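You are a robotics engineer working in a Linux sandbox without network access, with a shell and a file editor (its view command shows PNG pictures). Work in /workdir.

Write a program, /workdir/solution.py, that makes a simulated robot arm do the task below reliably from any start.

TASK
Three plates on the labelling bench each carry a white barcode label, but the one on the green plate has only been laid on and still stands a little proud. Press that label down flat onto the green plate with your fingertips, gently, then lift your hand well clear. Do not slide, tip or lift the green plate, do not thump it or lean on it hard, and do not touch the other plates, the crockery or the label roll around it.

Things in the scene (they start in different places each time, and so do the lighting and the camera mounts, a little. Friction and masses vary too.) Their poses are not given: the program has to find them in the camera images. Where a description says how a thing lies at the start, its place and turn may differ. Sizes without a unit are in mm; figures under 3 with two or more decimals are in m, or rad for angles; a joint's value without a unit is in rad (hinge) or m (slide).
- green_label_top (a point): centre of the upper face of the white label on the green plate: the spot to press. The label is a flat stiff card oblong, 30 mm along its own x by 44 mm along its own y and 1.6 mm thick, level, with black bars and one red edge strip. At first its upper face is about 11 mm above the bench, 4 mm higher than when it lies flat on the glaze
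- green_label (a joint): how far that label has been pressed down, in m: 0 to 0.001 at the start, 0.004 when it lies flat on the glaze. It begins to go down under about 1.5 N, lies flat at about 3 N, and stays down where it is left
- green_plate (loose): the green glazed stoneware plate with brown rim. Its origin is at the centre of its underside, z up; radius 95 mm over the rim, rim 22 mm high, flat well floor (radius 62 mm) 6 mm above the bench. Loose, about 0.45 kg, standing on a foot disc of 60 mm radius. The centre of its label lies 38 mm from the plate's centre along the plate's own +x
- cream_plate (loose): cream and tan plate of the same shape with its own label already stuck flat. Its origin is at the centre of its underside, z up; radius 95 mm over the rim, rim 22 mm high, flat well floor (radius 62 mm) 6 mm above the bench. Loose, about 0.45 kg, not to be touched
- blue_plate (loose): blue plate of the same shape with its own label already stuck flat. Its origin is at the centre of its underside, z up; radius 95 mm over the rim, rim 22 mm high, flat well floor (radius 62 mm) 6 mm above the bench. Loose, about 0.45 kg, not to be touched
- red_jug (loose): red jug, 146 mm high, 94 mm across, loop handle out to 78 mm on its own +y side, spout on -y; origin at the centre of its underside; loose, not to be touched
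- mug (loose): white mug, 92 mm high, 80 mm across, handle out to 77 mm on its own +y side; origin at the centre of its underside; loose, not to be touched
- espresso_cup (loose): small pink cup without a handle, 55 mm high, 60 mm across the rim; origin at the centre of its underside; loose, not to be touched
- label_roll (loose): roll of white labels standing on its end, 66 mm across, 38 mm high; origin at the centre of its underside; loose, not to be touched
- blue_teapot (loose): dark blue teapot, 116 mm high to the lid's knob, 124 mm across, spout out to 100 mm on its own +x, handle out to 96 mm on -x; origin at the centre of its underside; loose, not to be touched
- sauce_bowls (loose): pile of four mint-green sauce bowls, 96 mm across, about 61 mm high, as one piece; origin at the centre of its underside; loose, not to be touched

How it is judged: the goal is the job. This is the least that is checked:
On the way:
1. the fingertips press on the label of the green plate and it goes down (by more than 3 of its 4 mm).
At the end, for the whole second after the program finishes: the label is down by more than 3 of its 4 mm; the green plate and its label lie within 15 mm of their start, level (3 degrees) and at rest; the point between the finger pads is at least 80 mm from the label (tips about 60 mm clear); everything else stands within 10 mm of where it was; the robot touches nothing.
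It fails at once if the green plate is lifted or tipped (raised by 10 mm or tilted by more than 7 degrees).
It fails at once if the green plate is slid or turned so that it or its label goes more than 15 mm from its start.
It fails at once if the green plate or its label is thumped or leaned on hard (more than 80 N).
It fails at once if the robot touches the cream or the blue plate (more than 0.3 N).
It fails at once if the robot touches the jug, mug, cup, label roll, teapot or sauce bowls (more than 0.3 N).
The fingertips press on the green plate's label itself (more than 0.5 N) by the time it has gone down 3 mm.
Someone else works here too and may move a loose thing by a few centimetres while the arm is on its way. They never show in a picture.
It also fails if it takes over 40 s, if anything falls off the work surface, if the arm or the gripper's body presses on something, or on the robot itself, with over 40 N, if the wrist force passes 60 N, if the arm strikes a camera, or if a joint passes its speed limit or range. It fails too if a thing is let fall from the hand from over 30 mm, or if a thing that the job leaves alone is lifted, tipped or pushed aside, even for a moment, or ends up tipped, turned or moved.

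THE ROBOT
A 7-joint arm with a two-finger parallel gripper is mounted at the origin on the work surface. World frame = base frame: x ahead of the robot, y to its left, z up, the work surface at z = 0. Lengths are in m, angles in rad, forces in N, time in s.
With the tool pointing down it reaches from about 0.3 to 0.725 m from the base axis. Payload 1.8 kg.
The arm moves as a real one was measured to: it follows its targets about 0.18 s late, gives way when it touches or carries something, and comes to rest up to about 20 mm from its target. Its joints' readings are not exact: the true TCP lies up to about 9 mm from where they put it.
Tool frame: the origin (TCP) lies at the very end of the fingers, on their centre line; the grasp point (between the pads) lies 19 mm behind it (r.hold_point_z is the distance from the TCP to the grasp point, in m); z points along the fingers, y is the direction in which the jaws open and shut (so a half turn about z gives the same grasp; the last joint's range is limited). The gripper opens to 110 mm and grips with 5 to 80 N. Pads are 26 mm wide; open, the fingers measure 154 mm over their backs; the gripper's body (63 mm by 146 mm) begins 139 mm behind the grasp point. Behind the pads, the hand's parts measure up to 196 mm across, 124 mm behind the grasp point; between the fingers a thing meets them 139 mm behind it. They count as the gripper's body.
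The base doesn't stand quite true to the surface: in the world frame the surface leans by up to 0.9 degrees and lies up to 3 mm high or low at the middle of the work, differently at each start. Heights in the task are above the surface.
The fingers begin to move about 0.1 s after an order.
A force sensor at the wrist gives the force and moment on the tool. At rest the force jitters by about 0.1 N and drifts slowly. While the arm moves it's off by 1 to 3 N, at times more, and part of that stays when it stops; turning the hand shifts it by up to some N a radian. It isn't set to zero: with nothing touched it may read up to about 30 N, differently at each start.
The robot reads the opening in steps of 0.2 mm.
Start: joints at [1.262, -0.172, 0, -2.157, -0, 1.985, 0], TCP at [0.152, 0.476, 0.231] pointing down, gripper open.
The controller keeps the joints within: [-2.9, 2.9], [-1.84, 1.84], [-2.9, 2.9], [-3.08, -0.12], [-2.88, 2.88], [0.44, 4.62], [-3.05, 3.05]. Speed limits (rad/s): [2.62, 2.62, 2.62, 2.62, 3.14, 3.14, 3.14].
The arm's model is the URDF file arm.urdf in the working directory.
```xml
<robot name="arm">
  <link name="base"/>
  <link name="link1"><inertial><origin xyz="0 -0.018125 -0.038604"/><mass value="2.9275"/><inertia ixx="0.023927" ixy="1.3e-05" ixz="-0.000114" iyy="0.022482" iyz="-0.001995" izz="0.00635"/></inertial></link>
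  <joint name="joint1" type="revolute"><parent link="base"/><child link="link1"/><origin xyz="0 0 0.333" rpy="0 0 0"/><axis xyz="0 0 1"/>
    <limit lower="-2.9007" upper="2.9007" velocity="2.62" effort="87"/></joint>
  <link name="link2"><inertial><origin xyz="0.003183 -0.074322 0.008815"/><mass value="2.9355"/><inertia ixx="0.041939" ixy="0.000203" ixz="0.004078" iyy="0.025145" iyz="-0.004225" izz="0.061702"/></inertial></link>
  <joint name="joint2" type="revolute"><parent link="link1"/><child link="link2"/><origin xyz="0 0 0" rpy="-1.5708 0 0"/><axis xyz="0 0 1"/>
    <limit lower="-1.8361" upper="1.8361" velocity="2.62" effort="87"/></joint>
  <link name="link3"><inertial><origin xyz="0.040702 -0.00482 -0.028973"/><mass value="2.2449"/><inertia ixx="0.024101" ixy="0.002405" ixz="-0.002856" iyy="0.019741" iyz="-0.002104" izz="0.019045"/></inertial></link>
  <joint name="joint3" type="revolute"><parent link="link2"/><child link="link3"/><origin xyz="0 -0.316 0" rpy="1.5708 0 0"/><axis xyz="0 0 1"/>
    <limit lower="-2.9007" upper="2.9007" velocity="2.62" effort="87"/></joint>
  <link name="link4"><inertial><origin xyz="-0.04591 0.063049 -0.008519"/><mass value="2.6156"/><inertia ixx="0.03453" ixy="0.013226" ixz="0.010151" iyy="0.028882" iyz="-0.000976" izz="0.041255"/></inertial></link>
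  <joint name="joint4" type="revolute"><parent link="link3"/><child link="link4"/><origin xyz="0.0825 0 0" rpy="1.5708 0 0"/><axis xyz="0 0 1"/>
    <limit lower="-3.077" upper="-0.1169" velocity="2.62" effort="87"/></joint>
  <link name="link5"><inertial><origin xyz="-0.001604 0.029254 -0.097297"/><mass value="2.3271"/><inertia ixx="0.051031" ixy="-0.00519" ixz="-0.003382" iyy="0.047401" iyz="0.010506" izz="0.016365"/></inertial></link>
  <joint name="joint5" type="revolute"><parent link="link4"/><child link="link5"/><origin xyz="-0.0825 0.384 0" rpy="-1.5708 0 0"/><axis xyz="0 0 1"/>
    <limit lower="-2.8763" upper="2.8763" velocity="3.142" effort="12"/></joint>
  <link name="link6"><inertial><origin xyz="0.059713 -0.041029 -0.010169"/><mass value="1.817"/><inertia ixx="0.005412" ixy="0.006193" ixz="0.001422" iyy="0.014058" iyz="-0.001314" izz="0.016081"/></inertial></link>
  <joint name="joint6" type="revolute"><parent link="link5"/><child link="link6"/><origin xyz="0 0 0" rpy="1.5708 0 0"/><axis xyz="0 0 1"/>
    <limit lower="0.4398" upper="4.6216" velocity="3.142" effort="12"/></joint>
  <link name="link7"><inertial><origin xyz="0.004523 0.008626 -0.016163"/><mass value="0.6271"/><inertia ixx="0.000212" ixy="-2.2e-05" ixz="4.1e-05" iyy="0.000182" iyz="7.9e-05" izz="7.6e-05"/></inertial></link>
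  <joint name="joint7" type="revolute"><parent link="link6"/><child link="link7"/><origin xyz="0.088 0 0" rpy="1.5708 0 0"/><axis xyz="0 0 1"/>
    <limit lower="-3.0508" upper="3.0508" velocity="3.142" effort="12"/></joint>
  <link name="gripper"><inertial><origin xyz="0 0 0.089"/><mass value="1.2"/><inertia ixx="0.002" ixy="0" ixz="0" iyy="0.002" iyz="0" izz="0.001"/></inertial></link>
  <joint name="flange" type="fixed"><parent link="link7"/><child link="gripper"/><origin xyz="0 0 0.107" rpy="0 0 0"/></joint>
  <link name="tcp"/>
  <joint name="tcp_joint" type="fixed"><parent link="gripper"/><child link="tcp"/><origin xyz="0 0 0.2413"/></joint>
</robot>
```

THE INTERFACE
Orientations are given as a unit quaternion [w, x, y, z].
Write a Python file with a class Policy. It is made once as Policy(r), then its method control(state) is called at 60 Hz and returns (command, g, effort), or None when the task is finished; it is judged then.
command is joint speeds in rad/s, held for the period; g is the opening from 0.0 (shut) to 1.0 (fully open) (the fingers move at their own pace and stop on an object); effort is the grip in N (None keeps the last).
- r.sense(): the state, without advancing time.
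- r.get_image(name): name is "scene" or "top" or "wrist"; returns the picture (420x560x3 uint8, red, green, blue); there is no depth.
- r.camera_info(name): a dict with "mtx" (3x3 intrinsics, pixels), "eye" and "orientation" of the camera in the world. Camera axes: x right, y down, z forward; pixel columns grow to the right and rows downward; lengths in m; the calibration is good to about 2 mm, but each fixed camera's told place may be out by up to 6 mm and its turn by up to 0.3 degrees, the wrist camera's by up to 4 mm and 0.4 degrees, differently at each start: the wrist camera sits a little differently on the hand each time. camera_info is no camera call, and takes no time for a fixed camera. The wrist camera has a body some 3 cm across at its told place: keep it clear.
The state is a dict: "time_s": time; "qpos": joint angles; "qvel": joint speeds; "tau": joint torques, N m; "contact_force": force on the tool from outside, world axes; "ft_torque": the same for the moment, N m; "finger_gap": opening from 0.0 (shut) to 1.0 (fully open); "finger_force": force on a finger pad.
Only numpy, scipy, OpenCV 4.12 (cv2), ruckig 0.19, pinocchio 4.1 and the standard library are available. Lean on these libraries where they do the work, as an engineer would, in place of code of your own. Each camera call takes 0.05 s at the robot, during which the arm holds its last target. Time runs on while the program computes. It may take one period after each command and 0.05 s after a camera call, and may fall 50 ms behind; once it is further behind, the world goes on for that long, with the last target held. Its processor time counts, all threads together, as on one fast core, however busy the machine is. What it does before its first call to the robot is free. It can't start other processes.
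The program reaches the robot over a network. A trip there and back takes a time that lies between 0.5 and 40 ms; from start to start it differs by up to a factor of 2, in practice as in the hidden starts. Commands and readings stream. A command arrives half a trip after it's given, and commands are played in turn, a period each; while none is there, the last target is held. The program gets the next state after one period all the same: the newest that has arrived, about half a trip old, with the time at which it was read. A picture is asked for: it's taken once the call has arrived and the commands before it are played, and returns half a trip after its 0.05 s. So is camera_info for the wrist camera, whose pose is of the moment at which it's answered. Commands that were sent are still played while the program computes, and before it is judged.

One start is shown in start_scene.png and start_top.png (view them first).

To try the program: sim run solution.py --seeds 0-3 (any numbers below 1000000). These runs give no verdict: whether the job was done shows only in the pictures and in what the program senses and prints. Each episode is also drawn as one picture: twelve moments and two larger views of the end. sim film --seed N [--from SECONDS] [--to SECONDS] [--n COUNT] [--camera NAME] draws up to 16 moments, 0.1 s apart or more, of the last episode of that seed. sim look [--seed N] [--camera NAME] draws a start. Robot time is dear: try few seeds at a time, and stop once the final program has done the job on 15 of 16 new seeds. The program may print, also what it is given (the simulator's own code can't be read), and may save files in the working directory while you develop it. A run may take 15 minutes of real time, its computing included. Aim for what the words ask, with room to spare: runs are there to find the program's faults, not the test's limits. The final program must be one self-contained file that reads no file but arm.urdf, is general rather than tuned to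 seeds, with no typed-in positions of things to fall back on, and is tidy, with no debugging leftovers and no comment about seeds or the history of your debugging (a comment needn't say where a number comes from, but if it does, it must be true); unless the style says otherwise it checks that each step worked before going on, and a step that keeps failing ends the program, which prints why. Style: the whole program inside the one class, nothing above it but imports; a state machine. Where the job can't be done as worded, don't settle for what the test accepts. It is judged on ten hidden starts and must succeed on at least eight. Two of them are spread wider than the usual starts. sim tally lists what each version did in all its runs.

```bash
cd /workdir; ls -la; sim --help; nproc
```

View /workdir/start_scene.png

View /workdir/start_top.png

```text
total 700
drwxr-xr-x  3 agent agent   4096 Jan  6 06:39 .
drwxr-xr-x 23 root  root    4096 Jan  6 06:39 ..
-rw-r--r--  1 agent agent   3548 Jan  1  1970 arm.urdf
drwxr-xr-x  2 agent agent   4096 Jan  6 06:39 pics
-rw-r--r--  1 agent agent 388234 Jan  1  1970 start_scene.png
-rw-r--r--  1 agent agent 310085 Jan  1  1970 start_top.png
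usage: sim [-h] {run,look,film,tally} ...

positional arguments:
  {run,look,film,tally}

options:
  -h, --help            show this help message and exit
4
```

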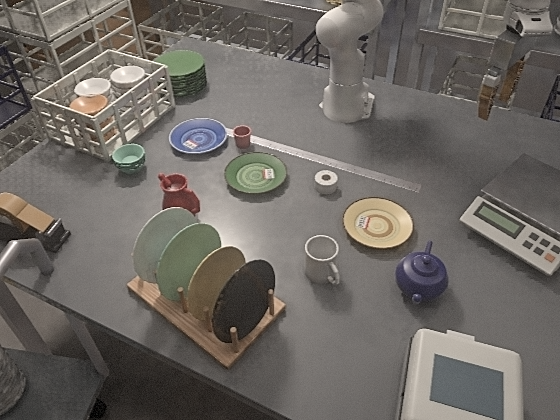

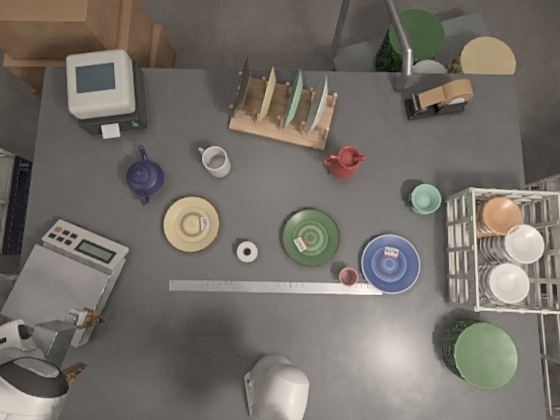

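```bash
cd /workdir; sim run --help; sim look --help; sim film --help; sim tally; ls pics; cat arm.urdf | head -5; python3 -c "import cv2, scipy, pinocchio, ruckig; print(cv2.__version__, scipy.__version__)"; python3 -c "import matplotlib"
```

```bash
cd /workdir; sim look --seed 1 --camera wrist; sim look --seed 1 --camera top; sim look --seed 2 --camera top; sim look --seed 3 --camera top; ls pics
```

```text
usage: sim run [-h] [--seeds SEEDS] [--film] program

positional arguments:
  program

options:
  -h, --help     show this help message and exit
  --seeds SEEDS
  --film
usage: sim look [-h] [--seed SEED] [--camera CAMERA]

options:
  -h, --help       show this help message and exit
  --seed SEED
  --camera CAMERA
usage: sim film [-h] [--seed SEED] [--from START] [--to STOP] [--n N]
                [--camera CAMERA]

options:
  -h, --help       show this help message and exit
  --seed SEED
  --from START
  --to STOP
  --n N
  --camera CAMERA
no runs yet
<robot name="arm">
  <link name="base"/>
  <link name="link1"><inertial><origin xyz="0 -0.018125 -0.038604"/><mass value="2.9275"/><inertia ixx="0.023927" ixy="1.3e-05" ixz="-0.000114" iyy="0.022482" iyz="-0.001995" izz="0.00635"/></inertial></link>
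  <joint name="joint1" type="revolute"><parent link="base"/><child link="link1"/><origin xyz="0 0 0.333" rpy="0 0 0"/><axis xyz="0 0 1"/>
    <limit lower="-2.9007" upper="2.9007" velocity="2.62" effort="87"/></joint>
4.12.0 1.16.1
Traceback (most recent call last):
  File "<string>", line 1, in <module>
    import matplotlib
ModuleNotFoundError: No module named 'matplotlib'
```

```text
picture: /workdir/pics/look_1.png
picture: /workdir/pics/look_2.png
picture: /workdir/pics/look_3.png
picture: /workdir/pics/look_4.png
look_1.png
look_2.png
look_3.png
look_4.png
```

View /workdir/pics/look_1.png

View /workdir/pics/look_2.png

View /workdir/pics/look_3.png

View /workdir/pics/look_4.png

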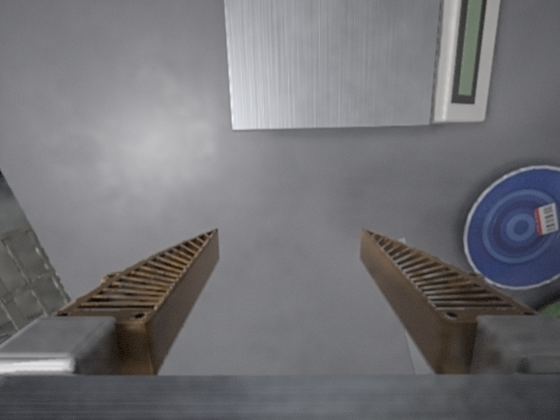

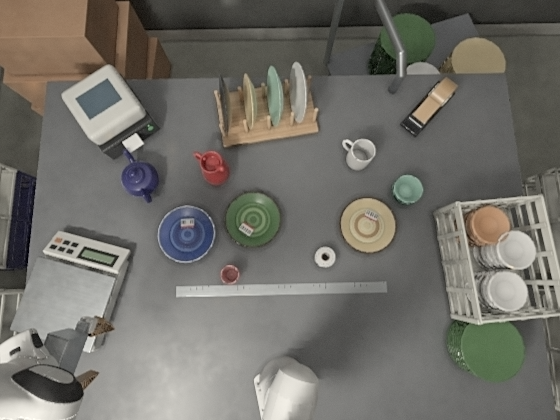

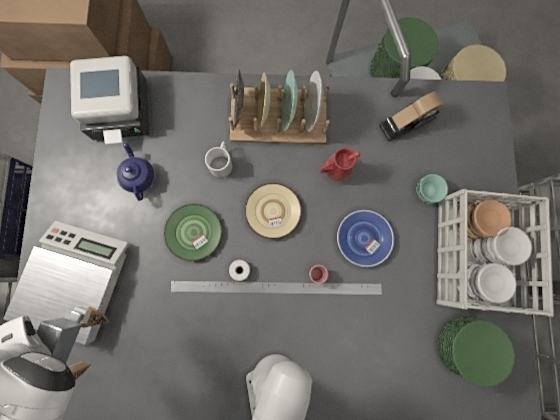

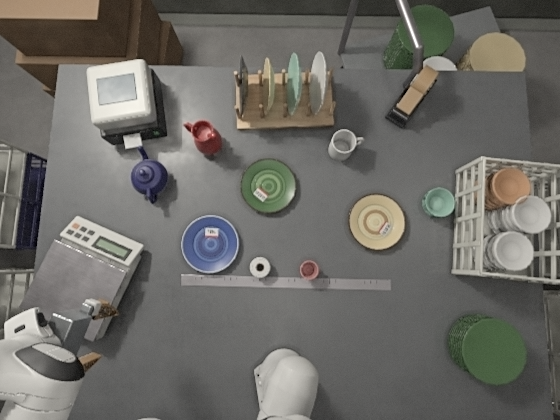

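```bash
cd /workdir; mkdir -p dev; cat > dev/probe.py <<'E'
import numpy as np, cv2, pickle, pinocchio as pin
from scipy.spatial.transform import Rotation as Rot
class Policy:
    def __init__(s, r):
        s.r=r; s.m=pin.buildModelFromUrdf('arm.urdf'); s.d=s.m.createData(); s.f=s.m.getFrameId('tcp')
        s.log=[]; s.shots=[]; s.gen=s.run(); s.q=None
    def fk(s,q):
        pin.framesForwardKinematics(s.m,s.d,np.array(q)); return s.d.oMf[s.f].copy()
    def ik(s,p,R,q):
        q=q.copy()
        for _ in range(60):
            T=s.fk(q); e=np.r_[p-T.translation,pin.log3(R@T.rotation.T)]
            J=pin.computeFrameJacobian(s.m,s.d,q,s.f,pin.LOCAL_WORLD_ALIGNED)
            J[:,2]=0
            q+=np.clip(J.T@np.linalg.solve(J@J.T+1e-4*np.eye(6),e),-.2,.2)
        return q
    def shot(s,n):
        im=s.r.get_image(n); ci=s.r.camera_info(n); s.shots.append((n,im,ci,dict(s.st)))
        T=s.fk(s.st['qpos']); o=ci['orientation']; R=Rot.from_quat([*o[1:],o[0]]).as_matrix()
        print(n,ci)
        if n=='wrist': print('cam in tool',T.rotation.T@(ci['eye']-T.translation),'\n',(T.rotation.T@R).round(4),'tcp',T.translation, 'target',s.fk(s.q).translation)
    def move(s,q,T):
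        q0=s.q.copy(); n=int(T*60)
        for i in range(1,n+1):
            u=i/n; qq=q0+(q-q0)*(10*u**3-15*u**4+6*u**5); v=(qq-s.q)*60; s.q=qq; yield v
        for i in range(50): yield np.zeros(7)
    def run(s):
        s.q=np.array(s.st['qpos']); print(s.fk(s.q), s.st, s.r.hold_point_z)
        for n in ('top','scene','wrist'): s.shot(n)
        R=np.diag([1.,-1,-1])
        for p,T in (([.48,0.0,.25],2.5),([.48,0,.2],1.)):
            q=s.ik(np.array(p),R,s.q); print(q)
            yield from s.move(q,T)
            s.shot('wrist')
        s.shot('top'); s.shot('scene')
    def control(s,st):
        s.st=st
        try: v=next(s.gen)
        except StopIteration:
            pickle.dump((s.log,s.shots),open('dev/probe.pkl','wb')); return None
        s.log.append((dict(st),s.q.copy())); return v,0.0,20.
E
sim run dev/probe.py --seeds 3; ls dev pics
```

```text
seed 3: ran (6.82 s)
  peaks (forces smoothed over 0.04 s; joint_speed as a share of its limit): {'wrist_N': 1.17, 'joint_speed': 0.36}
  printed:
      R =
        0.303996     0.952673 -0.000822185
         0.95267    -0.303997  -0.00243661
     -0.00257123 -4.25522e-05    -0.999997
      p = 0.151871 0.476007 0.229788
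     {'time_s': 0.0, 'qpos': array([ 1.26200790e+00, -1.69445490e-01, -8.16109829e-05, -2.15718140e+00,
            2.35903611e-05,  1.98516468e+00,  8.14165886e-06]), 'qvel': array([ 1.66301545e-04,  9.84619845e-04, -1.12348409e-03, -1.87477006e-03,
           -4.02173911e-04, -1.75646213e-03,  6.98462163e-05]), 'tau': array([  0.35637504, -27.62868899,   0.2498362 ,  25.29621786,
             0.76402779,   2.65946668,   0.07374867]), 'contact_force': array([ 6.22755983, -0.0305399 ,  0.57083366]), 'ft_torque': array([ 0.00086842, -0.08652029, -0.04977559]), 'finger_force': 0.0, 'finger_gap': 1.0004524886877828} 0.0189
    top {'mtx': array([[351.73065102,   0.        , 277.72634171],
           [  0.        , 351.73065102, 212.93669328],
           [  0.        ,   0.        ,   1.        ]]), 'eye': array([0.32644274, 0.00948963, 1.1894949 ]), 'orientation': array([-0.05950265,  0.71283025, -0.6969775 ,  0.05054528])}
    scene {'mtx': array([[494.03764641,   0.        , 276.83849638],
           [  0.        , 494.03764641, 195.61136191],
           [  0.        ,   0.        ,   1.        ]]), 'eye': array([1.38279377, 0.44768212, 1.03397221]), 'orientation': array([-0.19078062,  0.48639814,  0.79054233, -0.31947211])}
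    wrist {'mtx': array([[298.18364654,   0.        , 283.66768343],
           [  0.        , 298.18364654, 210.90809715],
           [  0.        ,   0.        ,   1.        ]]), 'eye': array([0.16875921, 0.55166391, 0.45003674]), 'orientation': array([ 0.1163436 ,  0.98120346, -0.15292271, -0.0178487 ])}
    cam in tool [ 0.07664408 -0.00692023 -0.2204463 ] 
     [[-3.000e-04 -9.729e-01 -2.313e-01]
     [ 1.000e+00 -4.000e-04  5.000e-04]
     [-6.000e-04 -2.313e-01  9.729e-01]] tcp [0.1518712  0.47600653 0.22978794] target [0.1518712  0.47600653 0.22978794]
    [ 8.34799531e-05 -2.42988017e-01 -8.16109829e-05 -2.18204032e+00
     -2.86899962e-05  1.93905231e+00  1.63620799e-05]
    wrist {'mtx': array([[298.18364654,   0.        , 283.66768343],
           [  0.        , 298.18364654, 210.90809715],
           [  0.        ,   0.        ,   1.        ]]), 'eye': array([0.56482651, 0.00671962, 0.46684547]), 'orientation': array([ 0.07903878,  0.70301409, -0.70218495, -0.08037638])}
    cam in tool [ 0.07664381 -0.00689349 -0.22044223] 
     [[-3.000e-04 -9.729e-01 -2.313e-01]
     [ 1.000e+00 -5.000e-04  5.000e-04]
     [-6.000e-04 -2.313e-01  9.729e-01]] tcp [4.89835489e-01 3.04674900e-04 2.45821112e-01] target [4.80000000e-01 4.73511761e-17 2.50000000e-01]
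    [ 8.02403839e-05 -2.08724348e-01 -8.16109829e-05 -2.27749682e+00
     -2.74289667e-05  2.06877248e+00  1.50243513e-05]
    wrist {'mtx': array([[298.18364654,   0.        , 283.66768343],
           [  0.        , 298.18364654, 210.90809715],
           [  0.        ,   0.        ,   1.        ]]), 'eye': array([0.55694867, 0.00683749, 0.41857027]), 'orientation': array([ 0.08683092,  0.7020844 , -0.70127456, -0.08804475])}
    cam in tool [ 0.07664016 -0.00693594 -0.2204329 ] 
     [[-3.000e-04 -9.729e-01 -2.313e-01]
     [ 1.000e+00 -4.000e-04  5.000e-04]
     [-6.000e-04 -2.313e-01  9.729e-01]] tcp [4.77121247e-01 3.41471567e-04 1.99258006e-01] target [4.80000000e-01 1.98908747e-21 2.00000000e-01]
    top {'mtx': array([[351.73065102,   0.        , 277.72634171],
           [  0.        , 351.73065102, 212.93669328],
           [  0.        ,   0.        ,   1.        ]]), 'eye': array([0.32644274, 0.00948963, 1.1894949 ]), 'orientation': array([-0.05950265,  0.71283025, -0.6969775 ,  0.05054528])}
    scene {'mtx': array([[494.03764641,   0.        , 276.83849638],
           [  0.        , 494.03764641, 195.61136191],
           [  0.        ,   0.        ,   1.        ]]), 'eye': array([1.38279377, 0.44768212, 1.03397221]), 'orientation': array([-0.19078062,  0.48639814,  0.79054233, -0.31947211])}
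seed 3 drawn, picture: /workdir/pics/film_1_3.png
1 run
dev:
probe.pkl
probe.py

pics:
film_1_3.png
look_1.png
look_2.png
look_3.png
look_4.png
```

```bash
cd /workdir; cat > dev/v.py <<'E'
import pickle,cv2,numpy as np, pinocchio as pin
log,shots=pickle.load(open('dev/probe.pkl','rb'))
ims=[cv2.resize(shots[i][1][...,::-1],None,fx=1.6,fy=1.6,interpolation=cv2.INTER_CUBIC) for i in (3,4,5,6)]
cv2.imwrite('dev/a.png',np.vstack([np.hstack(ims[:2]),np.hstack(ims[2:])]))
np.set_printoptions(precision=4,suppress=True,linewidth=200)
for st,q in log[::10]: print(round(st['time_s'],2),(st['qpos']-q)*1000, st['contact_force'].round(2), round(st['finger_gap'],3),round(st['finger_force'],1))
E
python3 dev/v.py
```

View /workdir/dev/a.png

View /workdir/pics/film_1_3.png

```text
0.0 [ 0.0037  0.0002  0.      0.0001  0.      0.0001 -0.    ] [ 6.23 -0.03  0.57] 1.0 0.0
0.32 [ 4.4346  0.2582  0.0066  0.0972 -0.0272  0.16    0.0148] [6.05 0.07 0.54] 0.871 0.0
0.48 [26.8039  1.6099 -0.0058  0.5439 -0.018   1.0013 -0.0346] [ 5.76 -0.44  0.66] 0.278 0.0
0.65 [63.1697  4.6503 -0.0038  1.5505  0.0028  2.9148  0.0095] [5.54 0.47 0.75] 0.009 0.0
0.82 [101.9515   9.5277  -0.4054   3.218   -0.0195   5.9801  -0.0201] [ 5.43  2.01 -1.24] 0.004 0.0
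0.98 [138.043   16.163   -1.8709   5.4771   0.0003  10.1254  -0.0081] [ 5.91  1.47 -0.29] 0.004 0.0
1.15 [167.476   24.206   -4.1953   8.1585  -0.0153  15.1688   0.0095] [ 5.06  1.37 -0.29] 0.004 0.0
1.32 [186.5538  32.6477  -6.5532  11.1869  -0.0031  20.7627   0.0017] [5.95 0.74 1.01] 0.004 0.0
1.48 [192.9151  38.3444  -8.601   14.2928  -0.0017  26.4877  -0.009 ] [ 8.05  0.25 -1.4 ] 0.004 0.0
1.65 [186.1155  40.9928 -10.2413  17.2542  -0.018   30.6461  -0.2323] [5.   0.14 1.61] 0.004 0.0
1.82 [166.9282  41.3429 -11.3695  19.8871   0.0274  28.9818  -0.8017] [ 7.66 -0.88  0.04] 0.004 0.0
1.98 [137.6373  40.05   -11.8459  21.9277   0.0398  25.5471  -1.1384] [ 8.43 -1.48  0.87] 0.004 0.0
2.15 [101.8759  36.8979 -11.8782  21.3633   0.0216  22.9723  -1.1554] [ 5.45 -1.11  1.44] 0.004 0.0
2.32 [ 64.9745  32.4539 -11.8929  18.5447   0.0262  21.251   -1.1703] [ 7.88 -2.23 -0.22] 0.004 0.0
2.48 [ 33.2683  28.1976 -11.8801  15.6888   0.0241  20.0386  -1.1543] [ 5.87 -2.   -0.  ] 0.004 0.0
2.65 [ 14.4296  25.41   -11.8898  13.695    0.0109  19.4729  -1.1556] [ 6.64 -0.7  -0.48] 0.004 0.0
2.82 [ 11.6591  24.5258 -11.8635  12.825    0.0212  19.4763  -1.1679] [ 6.12 -0.56  0.13] 0.004 0.0
2.98 [ 11.6664  24.514  -11.8644  12.5827   0.0372  19.4553  -1.1437] [ 6.19 -0.71  0.06] 0.004 0.0
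3.15 [ 11.6506  24.499  -11.8618  12.4955   0.0124  19.4387  -1.1413] [ 6.27 -0.69  0.06] 0.004 0.0
3.32 [ 11.6797  24.4975 -11.8533  12.5088   0.0415  19.4867  -1.1562] [ 6.29 -0.74  0.1 ] 0.004 0.0
3.48 [ 11.6989  24.5061 -11.8421  12.5373   0.0462  19.4319  -1.1585] [ 6.3  -0.73 -0.01] 0.004 0.0
3.71 [ 11.6724  22.9356 -11.8801  16.8952   0.0344  13.5065  -1.1588] [ 6.18 -0.66  0.09] 0.004 0.0
3.88 [ 11.6668  16.4275 -11.8653  32.6938   0.0365 -11.0566  -1.1617] [ 6.11 -0.36  0.27] 0.004 0.0
4.04 [ 11.6614   6.2909 -11.8523  49.1423   0.0422 -49.1641  -1.1509] [ 6.74 -1.1   0.72] 0.004 0.0
4.21 [ 11.6829  -3.1254 -11.865   48.3069   0.0193 -62.5513  -1.1442] [ 7.79 -0.18  0.65] 0.004 0.0
4.38 [ 11.6743  -3.4253 -11.8424  31.1593   0.0191 -46.4224  -1.1624] [ 6.29 -0.97  0.26] 0.004 0.0
4.54 [ 11.6783   3.4396 -11.867   13.241    0.0245 -24.3747  -1.1721] [ 5.77 -0.09 -0.3 ] 0.004 0.0
4.71 [ 11.6505   6.1712 -11.8751   7.7712   0.0234 -17.2733  -1.1305] [ 6.12 -0.29  0.01] 0.004 0.0
4.88 [ 11.6554   6.1516 -11.8593   7.7774   0.0193 -16.2955  -1.1394] [ 6.1  -0.1   0.32] 0.004 0.0
5.04 [ 11.6696   6.1626 -11.853    7.7511   0.0374 -16.1502  -1.1711] [ 6.06 -0.26  0.3 ] 0.004 0.0
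5.21 [ 11.6623   6.1734 -11.8529   7.7534   0.0332 -16.1301  -1.1543] [ 5.99 -0.31  0.27] 0.004 0.0
```

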